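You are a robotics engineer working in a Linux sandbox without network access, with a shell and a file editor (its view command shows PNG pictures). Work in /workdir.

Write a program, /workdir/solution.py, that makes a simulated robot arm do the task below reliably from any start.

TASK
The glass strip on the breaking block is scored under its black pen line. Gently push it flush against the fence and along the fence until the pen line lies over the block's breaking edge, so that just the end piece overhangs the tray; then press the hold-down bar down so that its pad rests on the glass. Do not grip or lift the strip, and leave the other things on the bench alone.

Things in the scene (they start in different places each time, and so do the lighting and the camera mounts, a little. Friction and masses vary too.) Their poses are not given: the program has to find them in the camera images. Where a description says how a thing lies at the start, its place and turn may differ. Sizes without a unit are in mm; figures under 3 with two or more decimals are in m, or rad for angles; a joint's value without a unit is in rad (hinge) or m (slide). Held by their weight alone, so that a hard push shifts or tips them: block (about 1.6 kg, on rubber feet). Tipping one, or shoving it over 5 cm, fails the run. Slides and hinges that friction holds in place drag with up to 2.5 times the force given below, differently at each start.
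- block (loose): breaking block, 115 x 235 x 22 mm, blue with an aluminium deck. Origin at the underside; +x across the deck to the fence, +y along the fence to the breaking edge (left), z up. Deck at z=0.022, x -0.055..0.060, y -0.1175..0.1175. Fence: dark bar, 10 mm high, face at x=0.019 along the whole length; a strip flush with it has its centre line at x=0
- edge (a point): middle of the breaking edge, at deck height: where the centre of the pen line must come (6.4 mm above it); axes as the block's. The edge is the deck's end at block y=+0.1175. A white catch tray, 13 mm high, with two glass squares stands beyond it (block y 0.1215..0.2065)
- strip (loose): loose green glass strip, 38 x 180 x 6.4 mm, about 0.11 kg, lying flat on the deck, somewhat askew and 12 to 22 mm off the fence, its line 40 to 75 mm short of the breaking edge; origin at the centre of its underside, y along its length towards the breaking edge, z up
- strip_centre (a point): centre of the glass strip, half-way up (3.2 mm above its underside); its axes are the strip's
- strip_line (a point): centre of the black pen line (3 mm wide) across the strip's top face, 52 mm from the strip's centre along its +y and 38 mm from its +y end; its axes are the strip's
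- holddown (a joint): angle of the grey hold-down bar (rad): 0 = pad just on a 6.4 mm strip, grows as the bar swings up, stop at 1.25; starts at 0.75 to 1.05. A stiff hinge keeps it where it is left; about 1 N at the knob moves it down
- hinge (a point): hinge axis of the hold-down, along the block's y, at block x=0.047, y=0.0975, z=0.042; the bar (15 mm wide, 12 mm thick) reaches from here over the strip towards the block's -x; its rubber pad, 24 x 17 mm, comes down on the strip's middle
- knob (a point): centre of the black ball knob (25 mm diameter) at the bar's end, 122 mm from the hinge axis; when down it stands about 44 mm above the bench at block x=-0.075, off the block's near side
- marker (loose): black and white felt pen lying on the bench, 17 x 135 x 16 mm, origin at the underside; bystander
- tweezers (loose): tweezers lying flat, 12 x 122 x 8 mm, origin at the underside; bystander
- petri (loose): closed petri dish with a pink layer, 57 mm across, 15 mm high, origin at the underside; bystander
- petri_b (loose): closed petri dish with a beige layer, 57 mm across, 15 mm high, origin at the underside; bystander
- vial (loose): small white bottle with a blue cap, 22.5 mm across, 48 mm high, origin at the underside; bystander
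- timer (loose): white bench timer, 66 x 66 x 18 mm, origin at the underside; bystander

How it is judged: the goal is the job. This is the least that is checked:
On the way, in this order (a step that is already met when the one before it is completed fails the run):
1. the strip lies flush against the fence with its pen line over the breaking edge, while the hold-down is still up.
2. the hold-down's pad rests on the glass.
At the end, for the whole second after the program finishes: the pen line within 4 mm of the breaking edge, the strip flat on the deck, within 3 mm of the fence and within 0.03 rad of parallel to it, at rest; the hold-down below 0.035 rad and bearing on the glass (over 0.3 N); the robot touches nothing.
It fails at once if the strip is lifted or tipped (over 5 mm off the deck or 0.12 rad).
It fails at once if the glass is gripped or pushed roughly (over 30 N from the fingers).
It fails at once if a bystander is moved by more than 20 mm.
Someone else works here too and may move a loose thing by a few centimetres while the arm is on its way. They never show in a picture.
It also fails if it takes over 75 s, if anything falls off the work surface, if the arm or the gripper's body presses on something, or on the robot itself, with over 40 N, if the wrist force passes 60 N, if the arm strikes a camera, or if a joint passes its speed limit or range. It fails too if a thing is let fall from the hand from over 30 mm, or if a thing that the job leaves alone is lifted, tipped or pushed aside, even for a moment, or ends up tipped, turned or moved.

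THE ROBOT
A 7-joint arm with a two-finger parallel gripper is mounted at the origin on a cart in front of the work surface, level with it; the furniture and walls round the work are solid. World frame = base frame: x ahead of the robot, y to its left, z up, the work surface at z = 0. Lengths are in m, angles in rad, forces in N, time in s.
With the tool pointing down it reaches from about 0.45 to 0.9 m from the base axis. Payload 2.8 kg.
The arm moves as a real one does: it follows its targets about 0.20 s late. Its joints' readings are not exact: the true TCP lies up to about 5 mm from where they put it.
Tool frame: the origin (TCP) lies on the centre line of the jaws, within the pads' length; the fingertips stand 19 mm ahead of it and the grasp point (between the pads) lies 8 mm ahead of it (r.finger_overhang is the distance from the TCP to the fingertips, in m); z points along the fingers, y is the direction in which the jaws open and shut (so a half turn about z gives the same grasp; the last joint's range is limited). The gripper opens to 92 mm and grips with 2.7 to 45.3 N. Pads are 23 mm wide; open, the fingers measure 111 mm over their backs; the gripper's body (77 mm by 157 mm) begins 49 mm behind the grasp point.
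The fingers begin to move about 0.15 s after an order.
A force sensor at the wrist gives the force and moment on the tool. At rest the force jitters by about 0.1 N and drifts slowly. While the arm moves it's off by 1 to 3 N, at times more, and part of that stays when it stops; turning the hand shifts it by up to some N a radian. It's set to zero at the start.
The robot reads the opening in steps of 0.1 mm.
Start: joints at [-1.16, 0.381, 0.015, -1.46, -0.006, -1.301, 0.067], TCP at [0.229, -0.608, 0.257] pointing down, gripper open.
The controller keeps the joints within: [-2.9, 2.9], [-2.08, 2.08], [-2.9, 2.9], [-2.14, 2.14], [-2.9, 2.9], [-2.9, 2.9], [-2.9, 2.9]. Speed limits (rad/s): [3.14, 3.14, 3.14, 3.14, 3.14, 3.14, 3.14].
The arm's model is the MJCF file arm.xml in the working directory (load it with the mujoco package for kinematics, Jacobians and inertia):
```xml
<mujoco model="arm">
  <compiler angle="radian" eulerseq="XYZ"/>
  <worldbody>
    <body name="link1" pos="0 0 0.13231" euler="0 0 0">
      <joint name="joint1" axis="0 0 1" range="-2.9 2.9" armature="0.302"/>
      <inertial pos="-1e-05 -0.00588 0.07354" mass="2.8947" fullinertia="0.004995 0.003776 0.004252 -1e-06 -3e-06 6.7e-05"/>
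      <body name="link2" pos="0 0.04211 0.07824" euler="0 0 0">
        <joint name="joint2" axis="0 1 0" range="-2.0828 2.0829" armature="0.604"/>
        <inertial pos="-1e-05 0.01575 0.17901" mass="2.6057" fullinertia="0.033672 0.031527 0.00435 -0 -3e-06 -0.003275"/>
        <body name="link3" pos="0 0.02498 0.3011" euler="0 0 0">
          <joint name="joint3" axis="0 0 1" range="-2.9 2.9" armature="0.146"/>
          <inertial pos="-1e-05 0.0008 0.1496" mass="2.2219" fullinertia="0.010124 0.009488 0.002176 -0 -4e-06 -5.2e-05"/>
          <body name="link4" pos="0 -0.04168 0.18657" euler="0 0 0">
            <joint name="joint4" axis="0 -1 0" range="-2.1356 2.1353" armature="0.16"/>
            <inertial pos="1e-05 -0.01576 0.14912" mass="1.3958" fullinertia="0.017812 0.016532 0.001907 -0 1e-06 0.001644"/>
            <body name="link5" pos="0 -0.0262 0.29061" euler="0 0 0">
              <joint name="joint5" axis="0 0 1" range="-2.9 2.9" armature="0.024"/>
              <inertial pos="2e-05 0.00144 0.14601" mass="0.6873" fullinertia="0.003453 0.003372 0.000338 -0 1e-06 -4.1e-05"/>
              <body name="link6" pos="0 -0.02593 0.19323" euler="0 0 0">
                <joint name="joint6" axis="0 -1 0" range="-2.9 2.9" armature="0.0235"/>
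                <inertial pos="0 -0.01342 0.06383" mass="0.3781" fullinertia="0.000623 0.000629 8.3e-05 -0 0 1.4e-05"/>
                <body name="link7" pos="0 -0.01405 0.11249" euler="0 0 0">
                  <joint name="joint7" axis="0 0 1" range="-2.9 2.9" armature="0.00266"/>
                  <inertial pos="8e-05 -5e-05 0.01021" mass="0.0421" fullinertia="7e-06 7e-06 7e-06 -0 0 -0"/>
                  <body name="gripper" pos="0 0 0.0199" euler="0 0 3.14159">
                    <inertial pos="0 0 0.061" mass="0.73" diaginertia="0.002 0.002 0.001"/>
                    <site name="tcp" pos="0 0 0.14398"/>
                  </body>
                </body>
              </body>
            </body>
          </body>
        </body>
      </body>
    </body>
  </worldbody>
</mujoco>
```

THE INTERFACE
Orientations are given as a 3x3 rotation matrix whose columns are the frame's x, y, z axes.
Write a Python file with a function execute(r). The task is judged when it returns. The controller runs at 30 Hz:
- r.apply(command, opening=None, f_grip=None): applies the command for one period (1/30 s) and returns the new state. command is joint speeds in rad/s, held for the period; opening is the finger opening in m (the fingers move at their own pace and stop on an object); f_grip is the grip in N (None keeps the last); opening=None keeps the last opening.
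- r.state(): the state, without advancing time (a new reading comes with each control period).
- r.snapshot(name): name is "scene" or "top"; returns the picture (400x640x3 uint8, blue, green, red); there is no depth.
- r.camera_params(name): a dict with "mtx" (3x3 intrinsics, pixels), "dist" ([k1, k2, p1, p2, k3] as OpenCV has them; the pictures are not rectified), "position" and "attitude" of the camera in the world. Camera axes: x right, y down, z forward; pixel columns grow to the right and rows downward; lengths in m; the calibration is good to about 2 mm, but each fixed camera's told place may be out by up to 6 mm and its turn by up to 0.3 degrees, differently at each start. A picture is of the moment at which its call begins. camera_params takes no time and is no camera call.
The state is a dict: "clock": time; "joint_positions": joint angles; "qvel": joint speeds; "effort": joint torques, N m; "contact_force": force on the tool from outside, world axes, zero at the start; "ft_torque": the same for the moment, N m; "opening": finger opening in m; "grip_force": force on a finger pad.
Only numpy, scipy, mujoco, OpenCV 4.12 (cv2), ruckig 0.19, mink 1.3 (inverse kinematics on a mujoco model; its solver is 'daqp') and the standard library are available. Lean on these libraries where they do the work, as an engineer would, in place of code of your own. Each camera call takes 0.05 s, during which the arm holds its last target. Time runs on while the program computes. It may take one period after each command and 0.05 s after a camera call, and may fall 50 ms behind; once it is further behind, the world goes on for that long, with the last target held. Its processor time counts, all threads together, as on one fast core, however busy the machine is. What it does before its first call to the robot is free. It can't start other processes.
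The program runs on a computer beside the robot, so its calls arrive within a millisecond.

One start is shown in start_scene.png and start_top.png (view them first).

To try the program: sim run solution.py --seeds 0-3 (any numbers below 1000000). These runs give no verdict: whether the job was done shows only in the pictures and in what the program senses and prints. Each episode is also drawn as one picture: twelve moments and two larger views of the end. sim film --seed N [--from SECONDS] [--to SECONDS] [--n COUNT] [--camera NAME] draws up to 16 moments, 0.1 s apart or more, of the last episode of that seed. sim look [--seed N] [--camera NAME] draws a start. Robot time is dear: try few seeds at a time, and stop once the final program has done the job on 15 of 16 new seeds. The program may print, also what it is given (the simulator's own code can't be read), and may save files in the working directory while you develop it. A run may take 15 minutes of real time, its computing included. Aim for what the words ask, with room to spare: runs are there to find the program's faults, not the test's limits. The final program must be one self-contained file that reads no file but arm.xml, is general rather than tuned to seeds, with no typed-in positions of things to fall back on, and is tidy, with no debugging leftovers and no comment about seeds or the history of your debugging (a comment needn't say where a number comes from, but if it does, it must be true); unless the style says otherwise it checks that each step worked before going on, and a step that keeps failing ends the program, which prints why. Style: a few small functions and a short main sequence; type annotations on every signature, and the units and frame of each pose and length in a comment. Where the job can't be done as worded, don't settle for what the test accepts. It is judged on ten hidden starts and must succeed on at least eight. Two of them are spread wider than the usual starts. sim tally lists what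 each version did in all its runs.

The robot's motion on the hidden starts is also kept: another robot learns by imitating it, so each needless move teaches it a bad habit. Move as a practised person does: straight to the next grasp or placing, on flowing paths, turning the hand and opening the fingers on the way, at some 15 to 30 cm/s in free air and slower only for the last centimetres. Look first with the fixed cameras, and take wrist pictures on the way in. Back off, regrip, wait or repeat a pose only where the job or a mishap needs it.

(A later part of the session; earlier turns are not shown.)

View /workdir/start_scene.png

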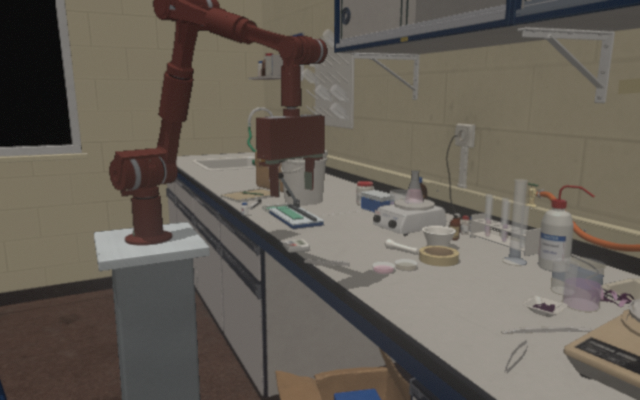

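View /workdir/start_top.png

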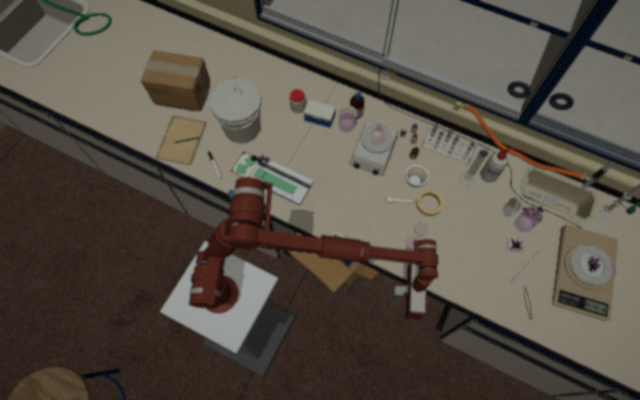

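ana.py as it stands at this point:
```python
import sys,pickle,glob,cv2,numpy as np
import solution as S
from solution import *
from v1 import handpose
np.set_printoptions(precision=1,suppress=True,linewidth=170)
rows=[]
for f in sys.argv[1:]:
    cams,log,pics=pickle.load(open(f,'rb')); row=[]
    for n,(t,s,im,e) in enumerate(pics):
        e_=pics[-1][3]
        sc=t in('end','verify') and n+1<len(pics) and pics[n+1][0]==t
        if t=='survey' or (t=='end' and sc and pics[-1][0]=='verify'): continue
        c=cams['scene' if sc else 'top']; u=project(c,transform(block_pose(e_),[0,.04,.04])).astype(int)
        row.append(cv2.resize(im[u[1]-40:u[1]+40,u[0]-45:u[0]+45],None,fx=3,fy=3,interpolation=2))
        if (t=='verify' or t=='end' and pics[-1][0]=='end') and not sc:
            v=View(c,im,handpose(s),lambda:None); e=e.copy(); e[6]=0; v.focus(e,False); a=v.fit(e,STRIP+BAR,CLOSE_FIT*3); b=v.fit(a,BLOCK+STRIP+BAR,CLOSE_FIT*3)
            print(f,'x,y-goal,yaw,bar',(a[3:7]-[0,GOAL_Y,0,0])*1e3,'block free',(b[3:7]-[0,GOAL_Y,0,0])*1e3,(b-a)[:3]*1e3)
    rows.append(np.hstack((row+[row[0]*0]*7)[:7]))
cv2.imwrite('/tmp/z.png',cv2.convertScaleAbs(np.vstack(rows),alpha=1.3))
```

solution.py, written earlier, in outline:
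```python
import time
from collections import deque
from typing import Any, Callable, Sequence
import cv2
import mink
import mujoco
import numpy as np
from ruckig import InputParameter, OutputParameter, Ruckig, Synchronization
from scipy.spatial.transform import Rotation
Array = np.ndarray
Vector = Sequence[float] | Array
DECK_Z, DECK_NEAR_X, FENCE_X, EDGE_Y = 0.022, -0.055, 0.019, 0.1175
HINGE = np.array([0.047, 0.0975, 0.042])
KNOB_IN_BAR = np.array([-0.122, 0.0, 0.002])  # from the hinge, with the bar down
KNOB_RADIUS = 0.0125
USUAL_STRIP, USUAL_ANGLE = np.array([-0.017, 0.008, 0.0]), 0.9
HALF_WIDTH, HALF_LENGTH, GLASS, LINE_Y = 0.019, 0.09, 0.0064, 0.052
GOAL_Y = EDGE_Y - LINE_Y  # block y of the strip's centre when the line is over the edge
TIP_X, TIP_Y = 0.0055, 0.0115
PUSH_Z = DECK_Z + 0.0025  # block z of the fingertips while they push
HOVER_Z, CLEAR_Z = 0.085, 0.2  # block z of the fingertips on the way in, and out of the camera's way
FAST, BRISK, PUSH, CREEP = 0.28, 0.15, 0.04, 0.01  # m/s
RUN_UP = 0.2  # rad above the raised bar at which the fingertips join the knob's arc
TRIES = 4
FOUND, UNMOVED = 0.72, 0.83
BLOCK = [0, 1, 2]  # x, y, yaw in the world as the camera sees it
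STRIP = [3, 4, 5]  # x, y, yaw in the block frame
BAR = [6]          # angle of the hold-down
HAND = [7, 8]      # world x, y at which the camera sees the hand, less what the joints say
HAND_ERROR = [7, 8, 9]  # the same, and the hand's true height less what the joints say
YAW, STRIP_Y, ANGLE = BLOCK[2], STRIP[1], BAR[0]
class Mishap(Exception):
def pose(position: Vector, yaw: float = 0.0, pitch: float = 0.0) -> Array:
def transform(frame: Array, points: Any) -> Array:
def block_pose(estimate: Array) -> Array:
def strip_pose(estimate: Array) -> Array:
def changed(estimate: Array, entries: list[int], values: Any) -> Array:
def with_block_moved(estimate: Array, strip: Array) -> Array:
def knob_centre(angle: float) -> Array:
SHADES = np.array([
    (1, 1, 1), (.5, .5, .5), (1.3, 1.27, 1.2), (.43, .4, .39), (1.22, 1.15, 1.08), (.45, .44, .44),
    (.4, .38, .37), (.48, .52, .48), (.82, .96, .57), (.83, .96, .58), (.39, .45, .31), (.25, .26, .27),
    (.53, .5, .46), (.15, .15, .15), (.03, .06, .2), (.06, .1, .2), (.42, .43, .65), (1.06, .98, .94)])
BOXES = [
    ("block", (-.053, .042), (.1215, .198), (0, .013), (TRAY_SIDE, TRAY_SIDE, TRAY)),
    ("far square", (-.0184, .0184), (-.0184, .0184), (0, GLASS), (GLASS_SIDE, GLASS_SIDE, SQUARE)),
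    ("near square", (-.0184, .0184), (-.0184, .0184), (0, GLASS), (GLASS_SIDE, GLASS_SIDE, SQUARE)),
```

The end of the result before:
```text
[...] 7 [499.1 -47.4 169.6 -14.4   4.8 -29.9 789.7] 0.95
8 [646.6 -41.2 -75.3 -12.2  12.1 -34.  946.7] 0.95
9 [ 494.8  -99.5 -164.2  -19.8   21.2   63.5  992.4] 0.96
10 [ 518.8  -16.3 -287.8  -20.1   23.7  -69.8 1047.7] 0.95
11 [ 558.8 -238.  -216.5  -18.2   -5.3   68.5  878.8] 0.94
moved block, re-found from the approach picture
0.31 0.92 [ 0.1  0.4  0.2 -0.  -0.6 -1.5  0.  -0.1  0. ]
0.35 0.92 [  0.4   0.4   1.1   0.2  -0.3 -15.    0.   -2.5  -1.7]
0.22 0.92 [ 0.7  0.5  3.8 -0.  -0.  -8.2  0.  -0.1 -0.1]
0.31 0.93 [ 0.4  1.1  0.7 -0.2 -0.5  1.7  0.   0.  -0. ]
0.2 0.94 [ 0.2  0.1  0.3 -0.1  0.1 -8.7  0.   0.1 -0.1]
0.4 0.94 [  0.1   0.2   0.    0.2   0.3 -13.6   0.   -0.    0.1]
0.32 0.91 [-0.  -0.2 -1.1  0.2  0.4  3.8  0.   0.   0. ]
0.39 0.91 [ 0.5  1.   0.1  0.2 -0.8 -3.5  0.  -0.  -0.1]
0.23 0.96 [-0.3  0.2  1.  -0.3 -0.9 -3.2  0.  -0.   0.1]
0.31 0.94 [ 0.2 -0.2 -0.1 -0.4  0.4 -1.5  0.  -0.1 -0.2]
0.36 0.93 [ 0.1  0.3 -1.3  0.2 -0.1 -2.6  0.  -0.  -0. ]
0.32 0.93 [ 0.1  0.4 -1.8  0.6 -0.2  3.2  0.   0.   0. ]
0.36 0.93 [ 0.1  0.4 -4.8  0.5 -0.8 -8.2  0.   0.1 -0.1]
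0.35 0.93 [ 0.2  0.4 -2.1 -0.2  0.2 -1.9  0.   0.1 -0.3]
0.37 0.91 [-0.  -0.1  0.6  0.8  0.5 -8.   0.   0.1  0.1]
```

```bash
cd /workdir; export OPENBLAS_NUM_THREADS=1; python -c "import solution" && md5sum solution.py && awk 'length>120' solution.py; grep -n "TRUST\|^FOUND\|^VERIFY" solution.py harness.py; mv data/run_* old/; sim run harness.py --seeds 200-206 | grep -v -e drawn -e printed; python ana.py data/run_*
```

View /tmp/z.png

```text
950da20289267088d884bfcd217bf2a0  solution.py
solution.py:45:FOUND, UNMOVED = 0.72, 0.83
solution.py:136:TRUST = np.array([0.4, 1.0, 0.1])  # of each row: shadows upset the first, coloured lamps the last
solution.py:256:        return used, shares[used], TRUST / (1 + (error / (scale * np.array([1.5, 1, 1]))) ** 2)
harness.py:40:VERIFY=False
seed 200: ran (15.12 s)
  peaks (forces smoothed over 0.04 s; joint_speed as a share of its limit): {'wrist_N': 7.59, 'joint_speed': 0.23}
    survey     t=0.9 F=1.7 [ 568.4 -189.3 -192.8  -17.7    9.8  -29.8  765.6    0.     0.     0. ] lean 0.00 agree 0.95
    approach   t=2.8 F=2.0 [ 568.4 -189.3 -192.8  -17.7    9.8  -29.8  765.6   -2.9   -3.7    0. ]  agree 0.93
    touch_deck t=4.1 F=3.8   touch [-47.6   9.9  23.1]
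    push_to_fe t=5.5 F=7.7   touch [-25.    9.3  24.9]
    push_along t=9.1 F=7.0   [y36: x-0.7 dy+0.4 a-5] [y52: x-0.6 dy+0.0 a3]
    rise_to_kn t=10.5 F=2.1 [-0.8 66.6  5. ]  agree 0.93
    press_hold t=13.7 F=7.8   touch [-73.8  97.9  56.2]
    data/run_568_189.pkl
seed 201: ran (16.08 s)
  peaks (forces smoothed over 0.04 s; joint_speed as a share of its limit): {'wrist_N': 9.72, 'joint_speed': 0.24}
    survey     t=1.1 F=1.6 [ 546.3  -72.5   50.4  -16.2    8.8    7.1 1011.2    0.     0.     0. ] lean 0.06 agree 0.96
    approach   t=3.1 F=2.3 [ 546.3  -72.5   50.4  -16.2    8.8    7.1 1011.2    1.     5.9    0. ]  agree 0.93
    touch_deck t=4.4 F=3.9   touch [-45.8   8.5  22.9]
    push_to_fe t=6.1 F=8.0   touch [-24.9   8.5  24.6]
    push_along t=9.7 F=6.0   [y36: x-0.9 dy+0.2 a-1] [y52: x-0.6 dy+0.4 a3]
    rise_to_kn t=11.1 F=2.1 [-0.6 66.4  3.1]  agree 0.94
    press_hold t=14.7 F=10.2   touch [-73.3  98.2  55.9]
    data/run_546_72.pkl
seed 202: ran (15.85 s)
  peaks (forces smoothed over 0.04 s; joint_speed as a share of its limit): {'wrist_N': 10.26, 'joint_speed': 0.24}
    survey     t=0.8 F=2.2 [566.1 -87.1 110.8 -20.    5.9  68.2 825.6   0.    0.    0. ] lean 0.01 agree 0.95
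    approach   t=3.0 F=1.6 [566.1 -87.1 110.8 -20.    5.9  68.2 825.6   6.6   3.7   0. ]  agree 0.94
    touch_deck t=4.3 F=3.5   touch [-50.    6.7  22.9]
    push_to_fe t=5.9 F=8.5   touch [-24.6   5.6  24.6]
    push_along t=9.6 F=7.3   [y36: x-0.6 dy+0.0 a-15] [y52: x-0.7 dy+1.7 a-22]
    rise_to_kn t=11.1 F=1.9 [ 0.5 66.   6.3]  agree 0.94
    press_hold t=14.4 F=10.6   touch [-73.3  98.5  55.9]
    data/run_566_87.pkl
seed 203: ran (15.55 s)
  peaks (forces smoothed over 0.04 s; joint_speed as a share of its limit): {'wrist_N': 7.72, 'joint_speed': 0.25}
    survey     t=0.8 F=2.0 [ 528.3  -14.  -163.3  -19.2   21.   -13.3  962.     0.     0.     0. ] lean 0.04 agree 0.94
    approach   t=3.3 F=2.2 [ 528.3  -14.  -163.3  -19.2   21.   -13.3  962.    -2.5   12.8    0. ]  agree 0.91
    touch_deck t=4.6 F=4.8   touch [-49.   12.1  22.8]
    push_to_fe t=6.1 F=8.4   touch [-24.5  11.6  24.6]
    push_along t=9.4 F=7.0   [y37: x-0.9 dy-0.3 a6] [y52: x-1.2 dy+1.5 a-9]
    rise_to_kn t=10.8 F=2.2 [-0.3 66.1 -9.8]  agree 0.94
    press_hold t=14.2 F=7.9   touch [-74.2  98.1  56.4]
    data/run_528_13.pkl
seed 204: ran (16.28 s)
  peaks (forces smoothed over 0.04 s; joint_speed as a share of its limit): {'wrist_N': 8.76, 'joint_speed': 0.25}
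    survey     t=0.9 F=1.6 [ 500.1 -100.4 -170.8  -22.6   -3.4  -50.6 1029.7    0.     0.     0. ] lean 0.15 agree 0.95
    approach   t=2.9 F=1.9 [ 500.1 -100.4 -170.8  -22.6   -3.4  -50.6 1029.7    7.2   -2.1    0. ]  agree 0.92
    touch_deck t=4.2 F=4.7   touch [-52.6  -3.6  22.6]
    push_to_fe t=5.8 F=8.7   touch [-25.8  -3.5  24.8]
    push_along t=9.8 F=5.6   [y36: x0.6 dy+0.1 a2] [y52: x0.2 dy+0.1 a4]
    rise_to_kn t=11.2 F=2.6 [-0.1 64.9 -3.4]  agree 0.95
    press_hold t=14.9 F=9.4   touch [-73.4  98.1  56. ]
    data/run_500_100.pkl
seed 205: ran (15.45 s)
  peaks (forces smoothed over 0.04 s; joint_speed as a share of its limit): {'wrist_N': 7.82, 'joint_speed': 0.23}
    survey     t=1.1 F=1.5 [ 561.3 -191.1 -183.8  -18.8   -4.3  -70.   860.5    0.     0.     0. ] lean 0.00 agree 0.94
    approach   t=2.7 F=2.1 [ 561.3 -191.1 -183.8  -18.8   -4.3  -70.   860.5    2.     3.7    0. ]  agree 0.91
    touch_deck t=4.0 F=3.5   touch [-48.8  -3.1  22.9]
    push_to_fe t=5.5 F=7.0   touch [-25.8  -5.9  24.9]
    push_along t=9.4 F=6.8   [y37: x-0.1 dy-0.4 a-2] [y53: x0.7 dy+0.7 a13]
    rise_to_kn t=10.8 F=2.7 [ -0.   65.5 -10.5]  agree 0.96
    press_hold t=14.1 F=8.1   touch [-74.   97.4  56.4]
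    data/run_561_191.pkl
seed 206: ran (16.18 s)
  peaks (forces smoothed over 0.04 s; joint_speed as a share of its limit): {'wrist_N': 9.64, 'joint_speed': 0.23}
    survey     t=0.9 F=1.8 [ 596.4  -66.3 -105.7  -13.    -5.4   72.5  945.6    0.     0.     0. ] lean 0.00 agree 0.93
    approach   t=3.1 F=2.4 [ 596.4  -66.3 -105.7  -13.    -5.4   72.5  945.6   -5.9   -1.2    0. ]  agree 0.91
    touch_deck t=4.4 F=3.9   touch [-43.6  -5.7  22.9]
    push_to_fe t=5.9 F=7.5   touch [-23.1  -5.1  24.9]
    push_along t=9.9 F=6.9   [y37: x0.2 dy-0.1 a3] [y53: x0.2 dy+0.5 a4]
    rise_to_kn t=11.3 F=3.2 [ 0.1 66.8 -1.7]  agree 0.95
    press_hold t=14.8 F=10.0   touch [-73.6  98.7  56.3]
    data/run_596_66.pkl
7 run
data/run_500_100.pkl x,y-goal,yaw,bar [ -0.2  -0.7  -2.  -48.9] block free [ -0.3  -1.3  -2.9 -76.4] [-0.   0.6  1.2]
data/run_528_13.pkl x,y-goal,yaw,bar [ -0.3   2.4 -10.3 -11.2] block free [ -0.7   2.4  -7.4 -11.5] [ 0.2 -0.3 -1.8]
data/run_546_72.pkl x,y-goal,yaw,bar [ -1.1   0.4   3.5 -57.1] block free [ -1.1   0.9   3.2 -74.7] [ 0.1 -0.4 -0.1]
data/run_561_191.pkl x,y-goal,yaw,bar [ -0.    0.2  -7.2 -38.9] block free [ -0.9   0.4  -5.3 -43. ] [ 0.4 -0.2 -4. ]
data/run_566_87.pkl x,y-goal,yaw,bar [0.2 0.4 4.3 1.7] block free [0.2 0.2 4.3 8.1] [-0.1  0.2  0.7]
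data/run_568_189.pkl x,y-goal,yaw,bar [ -1.1   0.8   2.2 -29.2] block free [ -0.9   0.9   0.3 -27.6] [ 0.  -0.1  0.3]
data/run_596_66.pkl x,y-goal,yaw,bar [-0.   1.  -2.7 25.1] block free [ 0.3  0.8 -6.5 27.8] [-0.2 -0.1  0.9]
```

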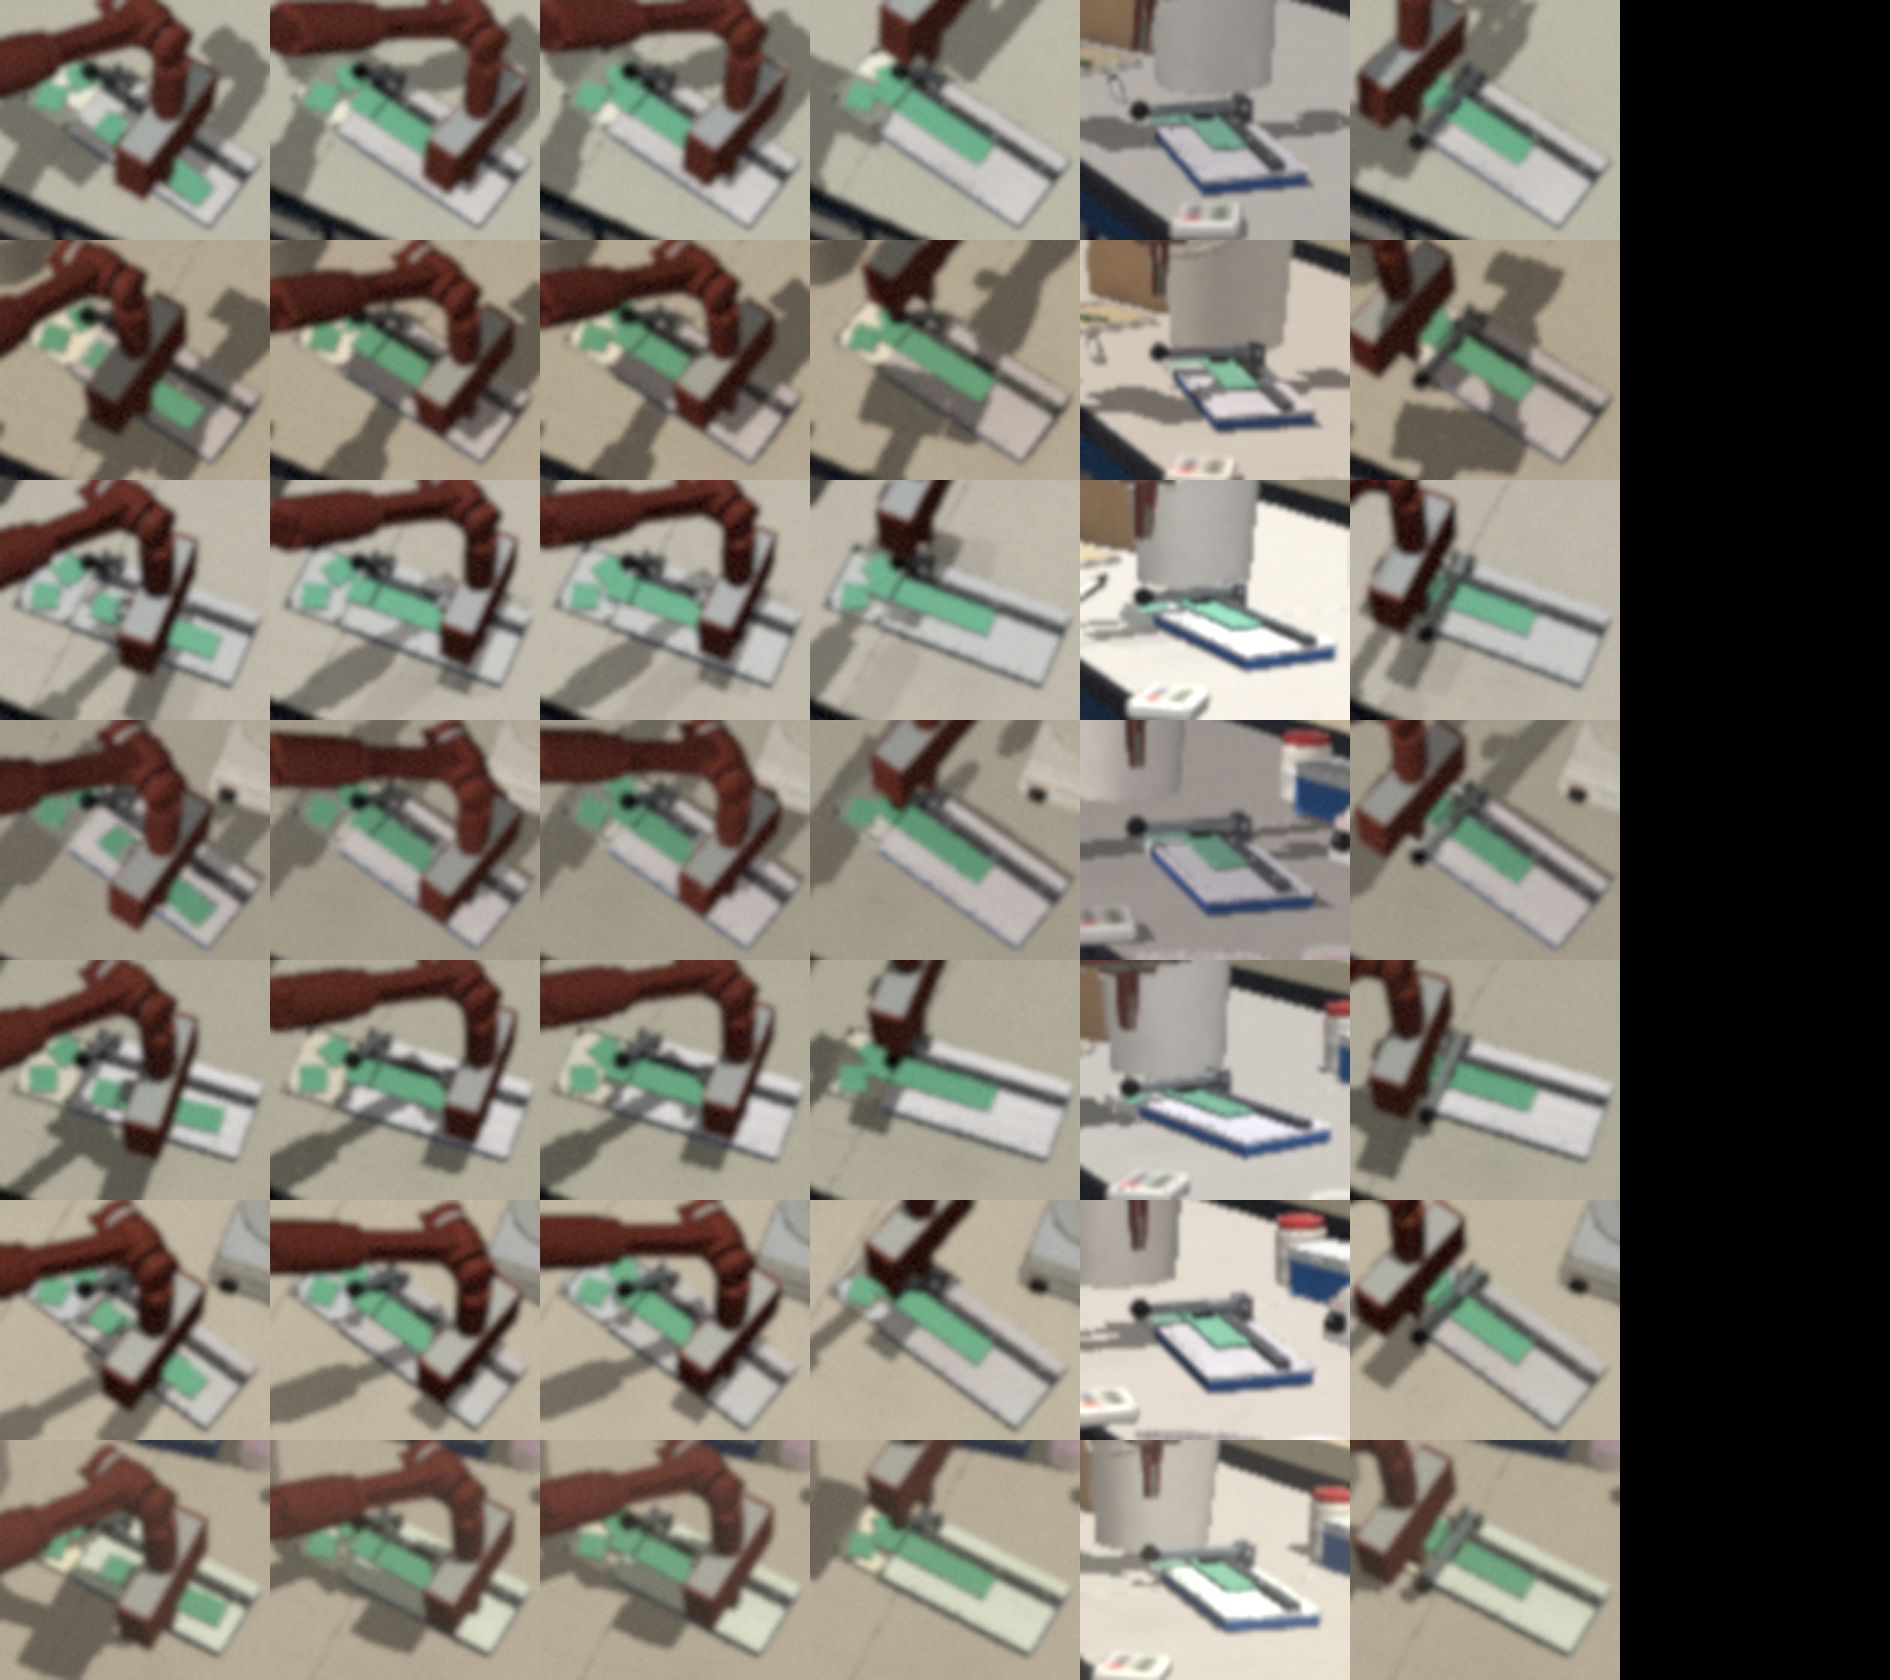

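```bash
cd /workdir; export OPENBLAS_NUM_THREADS=1; mkdir -p fin; mv data/run_* fin/; sim run harness.py --seeds 207-213 | grep -v -e drawn -e printed; python ana.py data/run_*; sim run solution.py --seeds 214-215; md5sum solution.py
```

View /tmp/z.png

```text
seed 207: ran (15.72 s)
  peaks (forces smoothed over 0.04 s; joint_speed as a share of its limit): {'wrist_N': 7.73, 'joint_speed': 0.25}
    survey     t=0.8 F=1.6 [ 499.8 -126.2   47.6  -13.8    8.2  -43.   955.7    0.     0.     0. ] lean 0.22 agree 0.95
    approach   t=2.9 F=2.3 [ 499.8 -126.2   47.6  -13.8    8.2  -43.   955.7   -4.1    2.8    0. ]  agree 0.92
    touch_deck t=4.1 F=3.4   touch [-43.7   8.4  23. ]
    push_to_fe t=5.9 F=7.9   touch [-22.5   8.6  24.8]
    push_along t=9.5 F=6.1   [y36: x0.7 dy+0.5 a-7] [y52: x0.6 dy-0.9 a-6]
    rise_to_kn t=10.9 F=2.6 [ 0.2 66.4 -1. ]  agree 0.96
    press_hold t=14.3 F=7.7   touch [-74.2  97.7  56.1]
    data/run_499_126.pkl
seed 208: ran (15.65 s)
  peaks (forces smoothed over 0.04 s; joint_speed as a share of its limit): {'wrist_N': 6.97, 'joint_speed': 0.26}
    survey     t=0.8 F=1.7 [492.6  31.1  22.2 -13.7  17.8  92.  827.9   0.    0.    0. ] lean 0.18 agree 0.96
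    approach   t=3.4 F=2.0 [492.6  31.1  22.2 -13.7  17.8  92.  827.9   0.2   1.    0. ]  agree 0.92
    touch_deck t=4.6 F=3.2   touch [-43.7  12.   22.9]
    push_to_fe t=6.2 F=7.6   touch [-24.2  12.1  24.7]
    push_along t=9.6 F=6.4   [y36: x-0.3 dy-1.5 a17] [y53: x-0.4 dy+0.1 a20]
    rise_to_kn t=10.9 F=2.3 [-0.7 66.4  6.5]  agree 0.92
    press_hold t=14.2 F=7.4   touch [-74.2  97.9  56.1]
    data/run_492_-31.pkl
seed 209: ran (15.82 s)
  peaks (forces smoothed over 0.04 s; joint_speed as a share of its limit): {'wrist_N': 8.64, 'joint_speed': 0.23}
    survey     t=0.8 F=2.2 [ 632.8  -59.5 -298.1  -21.4   16.9   45.4  791.9    0.     0.     0. ] lean 0.00 agree 0.94
    approach   t=3.3 F=2.8 [ 632.8  -59.5 -298.1  -21.4   16.9   45.4  791.9   -2.6   -6.     0. ]  agree 0.93
    touch_deck t=4.6 F=3.4   touch [-51.2  12.1  23.2]
    push_to_fe t=6.3 F=7.1   touch [-23.3  12.3  24.7]
    push_along t=9.8 F=7.2   [y37: x0.8 dy-2.4 a26] [y53: x0.3 dy-0.5 a22]
    rise_to_kn t=11.1 F=2.1 [-0.2 65.3 11.7]  agree 0.94
    press_hold t=14.4 F=8.8   touch [-74.2  98.8  56.3]
    data/run_632_59.pkl
seed 210: ran (16.08 s)
  peaks (forces smoothed over 0.04 s; joint_speed as a share of its limit): {'wrist_N': 8.09, 'joint_speed': 0.26}
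    survey     t=0.8 F=1.8 [480.4 -22.2  68.7 -22.5  10.8  -1.5 992.3   0.    0.    0. ] lean 0.27 agree 0.94
    approach   t=3.1 F=2.3 [480.4 -22.2  68.7 -22.5  10.8  -1.5 992.3  -2.1 -11.1   0. ]  agree 0.93
    touch_deck t=4.4 F=3.5   touch [-52.1  10.7  22.9]
    push_to_fe t=6.3 F=7.2   touch [-24.5  11.1  24.6]
    push_along t=9.9 F=5.8   [y36: x-0.5 dy-0.9 a-5] [y52: x-0.5 dy+0.3 a-6]
    rise_to_kn t=11.2 F=1.9 [ 0.  66.5  4.4]  agree 0.96
    press_hold t=14.7 F=8.5   touch [-74.4  98.2  56.1]
    data/run_480_22.pkl
seed 211: ran (14.85 s)
  peaks (forces smoothed over 0.04 s; joint_speed as a share of its limit): {'wrist_N': 8.09, 'joint_speed': 0.23}
    survey     t=0.8 F=1.8 [ 574.3 -154.3   83.   -19.3   24.7    8.9  791.6    0.     0.     0. ] lean 0.00 agree 0.95
    approach   t=2.8 F=2.3 [ 574.3 -154.3   83.   -19.3   24.7    8.9  791.6   -3.2   -1.7    0. ]  agree 0.93
    touch_deck t=4.1 F=3.5   touch [-48.9  11.9  23.1]
    push_to_fe t=5.7 F=7.8   touch [-23.3  12.9  24.7]
    push_along t=8.9 F=7.1   [y37: x0.1 dy+0.6 a5] [y53: x0.7 dy+0.3 a4]
    rise_to_kn t=10.2 F=2.5 [ 0.4 67.1  5.4]  agree 0.94
    press_hold t=13.4 F=8.5   touch [-74.2  97.8  56.2]
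    data/run_574_154.pkl
seed 212: ran (15.28 s)
  peaks (forces smoothed over 0.04 s; joint_speed as a share of its limit): {'wrist_N': 9.54, 'joint_speed': 0.24}
    survey     t=0.8 F=1.4 [ 537.8 -172.2  169.3  -22.2   -5.1   23.   810.1    0.     0.     0. ] lean 0.10 agree 0.95
    approach   t=2.6 F=1.7 [ 537.8 -172.2  169.3  -22.2   -5.1   23.   810.1    3.7   -0.5    0. ]  agree 0.89
    touch_deck t=3.9 F=4.0   touch [-51.9  -5.   22.9]
    push_to_fe t=5.4 F=7.6   touch [-27.4  -3.8  24.9]
    push_along t=9.3 F=7.1   [y36: x-0.2 dy+2.4 a-1] [y52: x-0.1 dy+0.5 a-2]
    rise_to_kn t=10.7 F=2.4 [-0.6 67.7 -1.9]  agree 0.94
    press_hold t=13.9 F=9.8   touch [-73.9  98.5  56.1]
    data/run_537_172.pkl
seed 213: ran (15.35 s)
  peaks (forces smoothed over 0.04 s; joint_speed as a share of its limit): {'wrist_N': 8.43, 'joint_speed': 0.25}
    survey     t=0.8 F=2.2 [471.2 -97.6 -61.9 -18.8  20.1 -87.8 831.9   0.    0.    0. ] lean 0.28 agree 0.96
    approach   t=2.9 F=1.8 [471.2 -97.6 -61.9 -18.8  20.1 -87.8 831.9  -2.1   7.8   0. ]  agree 0.93
    touch_deck t=4.2 F=4.0   touch [-50.1  11.8  22.9]
    push_to_fe t=5.9 F=7.9   touch [-24.5  11.8  24.7]
    push_along t=9.2 F=6.3   [y36: x-0.2 dy-0.1 a12] [y52: x0.0 dy+0.2 a15]
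    rise_to_kn t=10.6 F=2.4 [-0.6 66.7  2.8]  agree 0.93
    press_hold t=13.9 F=9.1   touch [-74.3  97.6  56. ]
    data/run_471_97.pkl
7 run
data/run_471_97.pkl x,y-goal,yaw,bar [-0.8  1.   3.6  1.4] block free [-1.1  1.4  7.6 -4.1] [ 0.1 -0.4 -1.9]
data/run_480_22.pkl x,y-goal,yaw,bar [ -0.5   1.2   8.5 -32.9] block free [ -0.9   1.3  -1.1 -31.1] [0.5 0.2 4.2]
data/run_492_-31.pkl x,y-goal,yaw,bar [ -1.    1.    3.3 -75.6] block free [ -0.7   2.2   1.7 -51.6] [-0.1 -1.   2. ]
data/run_499_126.pkl x,y-goal,yaw,bar [ 0.2  1.5  0.5 25. ] block free [ 0.6  2.  -2.3 35.7] [-0.1 -0.3  2.2]
data/run_537_172.pkl x,y-goal,yaw,bar [ -0.8   2.2  -1.1 -21.1] block free [ -0.9   2.2   0.5 -22.5] [-0.1  0.1 -1.4]
data/run_574_154.pkl x,y-goal,yaw,bar [ 1.1  1.9 -2.3 13.2] block free [ 0.9  3.  -0.8 17.5] [ 0.2 -1.2 -0.5]
data/run_632_59.pkl x,y-goal,yaw,bar [ 0.1 -0.   9.7 -9.5] block free [ 0.2 -0.7  5.6 -3. ] [0.2 0.6 1.8]
seed 214: ran (15.28 s)
  peaks (forces smoothed over 0.04 s; joint_speed as a share of its limit): {'wrist_N': 9.67, 'joint_speed': 0.25}
seed 215: ran (16.12 s)
  peaks (forces smoothed over 0.04 s; joint_speed as a share of its limit): {'wrist_N': 7.06, 'joint_speed': 0.25}
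seed 214 drawn, picture: /workdir/pics/film_47_214.png
seed 215 drawn, picture: /workdir/pics/film_47_215.png
2 run
950da20289267088d884bfcd217bf2a0  solution.py
```

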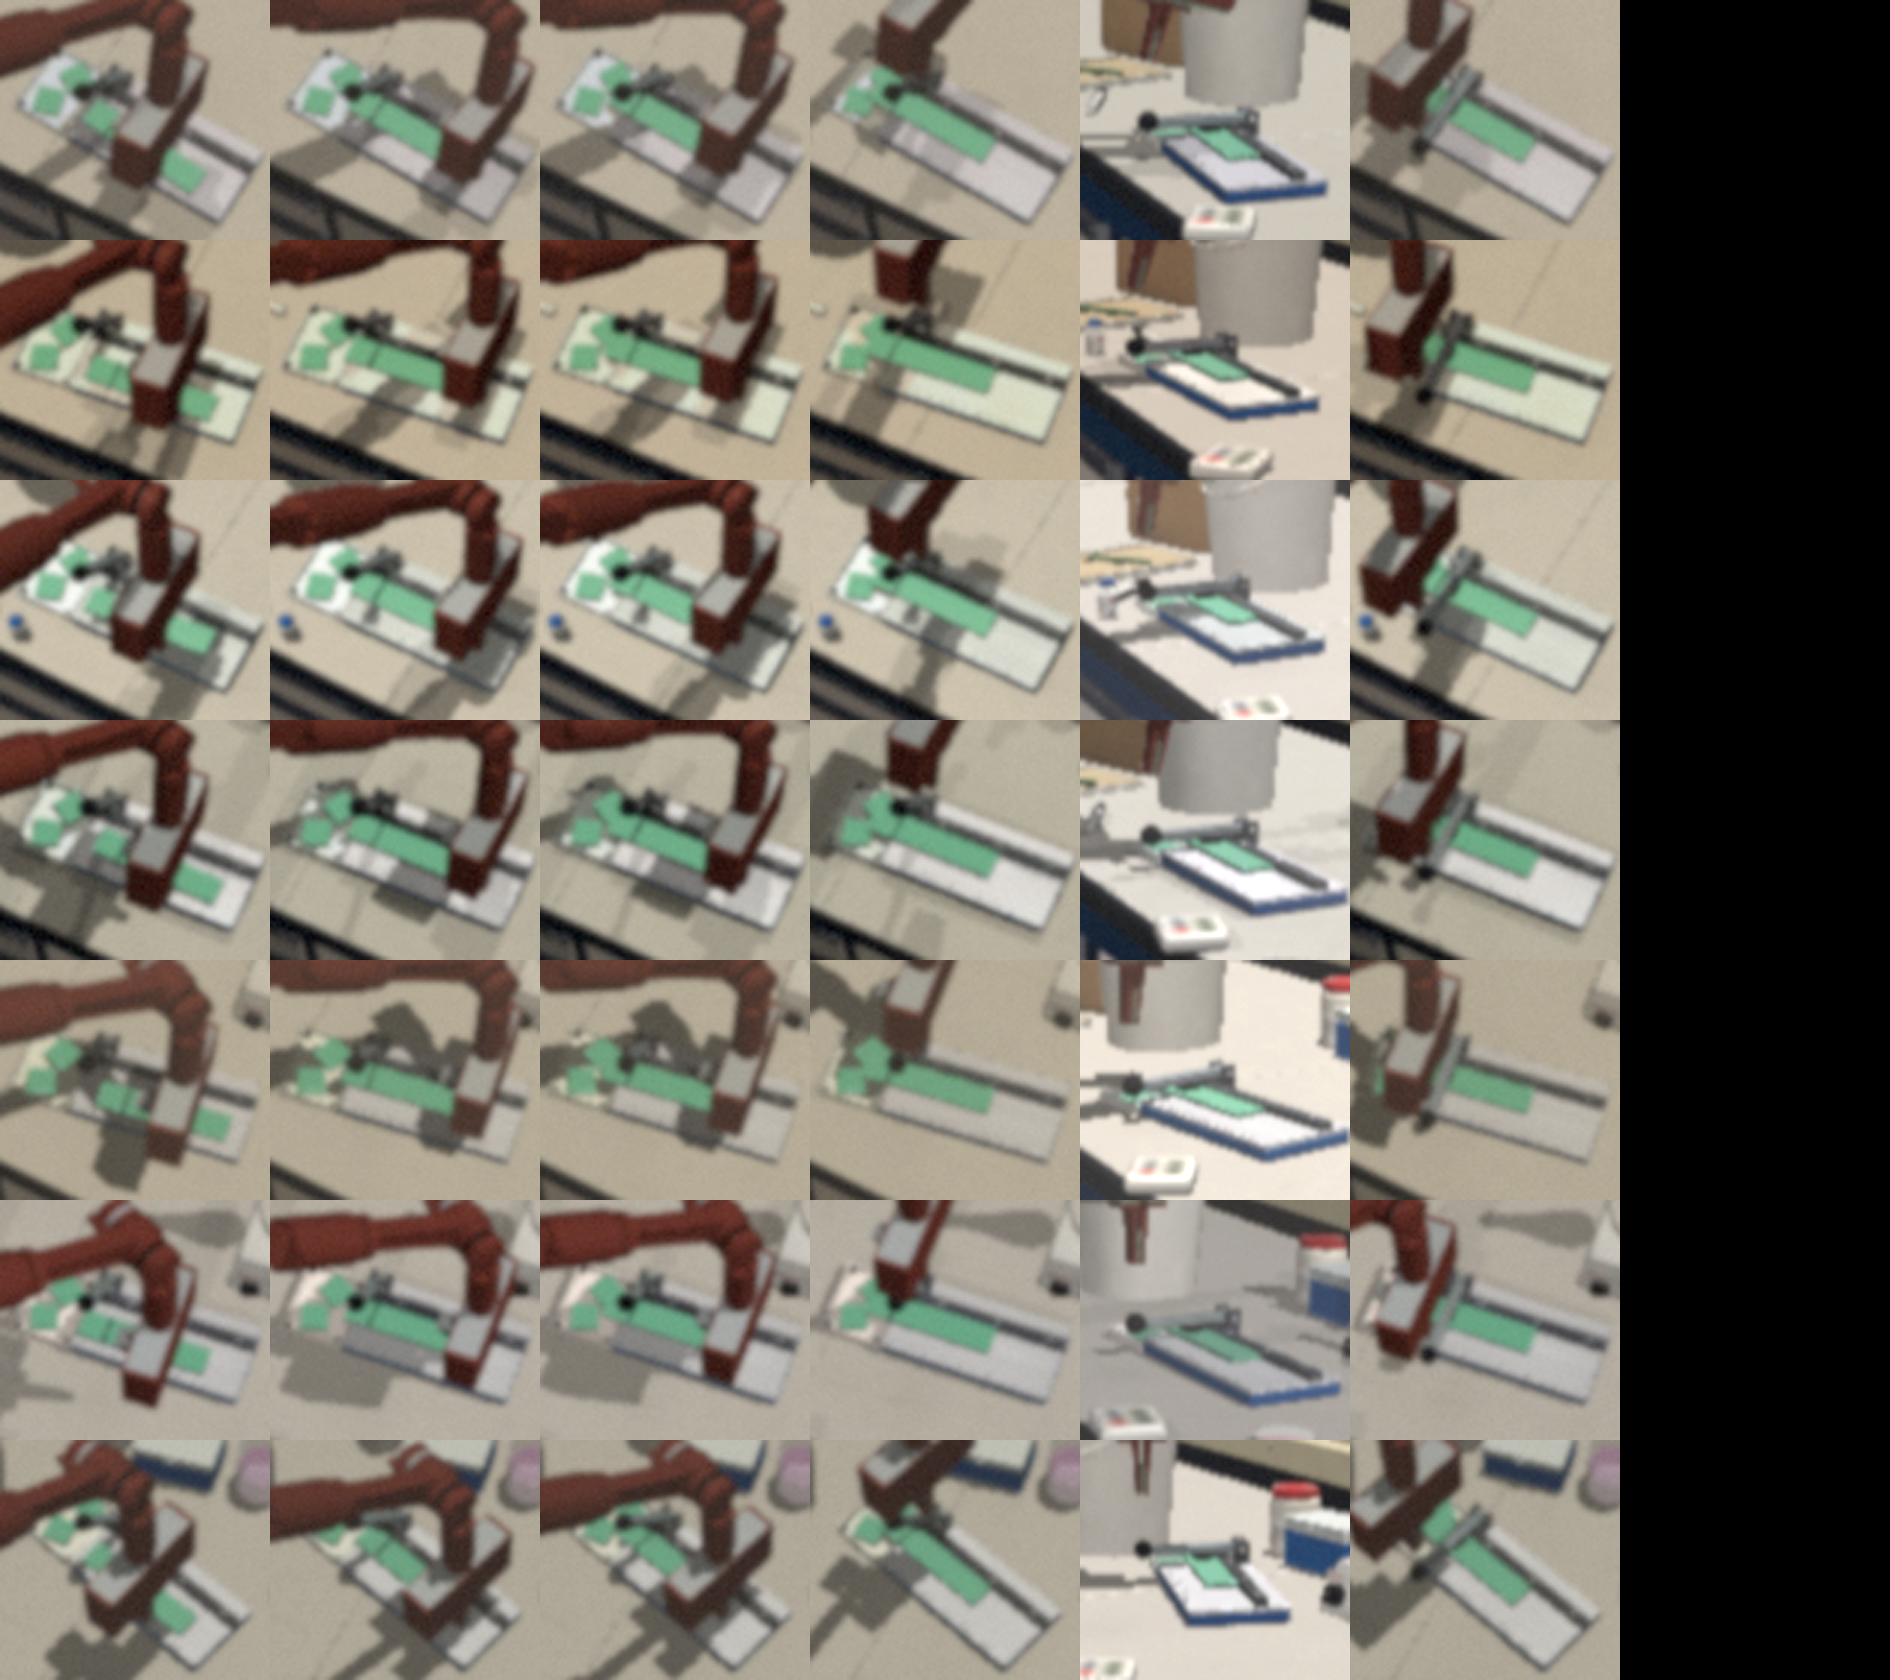

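```bash
cd /workdir; python - <<'E'
import cv2,numpy as np
r=[]
for s in(214,215):
    im=cv2.imread(f'pics/film_47_{s}.png')[675:]
    r.append(np.hstack([cv2.resize(im[120:300,190:430],None,fx=3.5,fy=3.5,interpolation=2),cv2.resize(im[140:320,830:1070],None,fx=3.5,fy=3.5,interpolation=2)]))
cv2.imwrite('/tmp/z.png',np.vstack(r))
E
sim tally solution.py; mkdir -p dev; mv probe*.py inj*.py v0.py v1.py ana.py bar.py trace.py harness.py data old fin dev/; rm -rf __pycache__; ls; grep -n "print\|open(\|seed" solution.py; wc -l solution.py
```

View /tmp/z.png

```text
version 1, probe0.py: 2 runs, on seeds 0-1; peak wrist force 0 N, highest fall 0 mm, largest shift of a thing to be left alone 0 mm
version 2, probe0.py: 11 runs, on seeds 0,2-11; peak wrist force 0 N, highest fall 0 mm, largest shift of a thing to be left alone 0 mm
version 3, probe1.py: 3 runs, on seeds 0-2; peak wrist force 24 N, highest fall 0 mm, largest shift of a thing to be left alone 0 mm
version 4, harness.py: 2 runs, on seeds 0-1; peak wrist force 18 N, highest fall 0 mm, largest shift of a thing to be left alone 0 mm
version 5, harness.py: 4 runs, on seeds 2-5; peak wrist force 8 N, highest fall 0 mm, largest shift of a thing to be left alone 0 mm
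version 6, inj1.py: 1 runs, on seeds 8; peak wrist force 8 N, highest fall 0 mm, largest shift of a thing to be left alone 0 mm
version 7, inj2.py: 1 runs, on seeds 11; peak wrist force 16 N, highest fall 0 mm, largest shift of a thing to be left alone 0 mm
version 8, inj3.py: 1 runs, on seeds 6; peak wrist force 8 N, highest fall 0 mm, largest shift of a thing to be left alone 0 mm
version 9, harness.py: 20 runs, on seeds 100-105,200-213; peak wrist force 10 N, highest fall 0 mm, largest shift of a thing to be left alone 0 mm
version 10, solution.py as it stands: 2 runs, on seeds 214-215; peak wrist force 10 N, highest fall 0 mm, largest shift of a thing to be left alone 0 mm
arm.xml
dev
pics
solution.py
start_scene.png
start_top.png
675:            print(f"Try {tried + 1} of {TRIES} failed: {mishap}.")
677:    print("Giving up: the job is not done.")
677 solution.py
```

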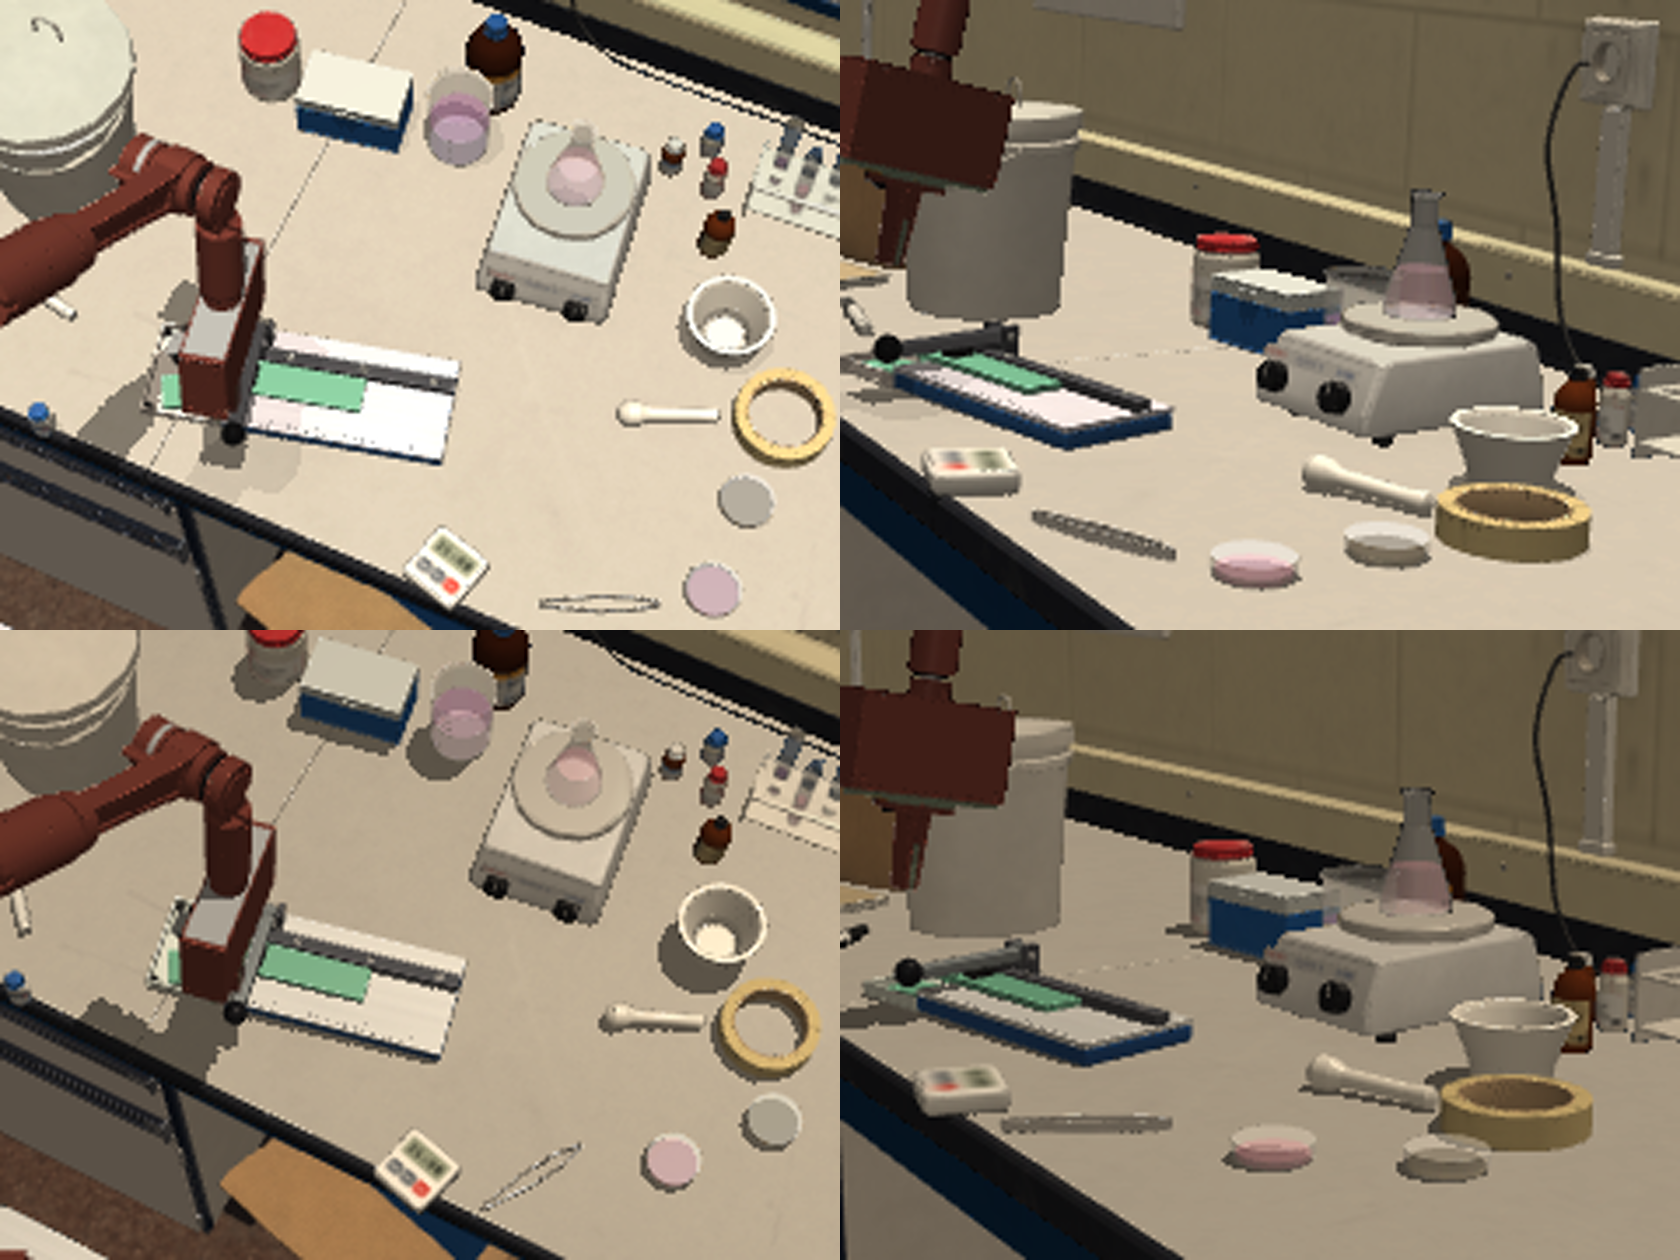

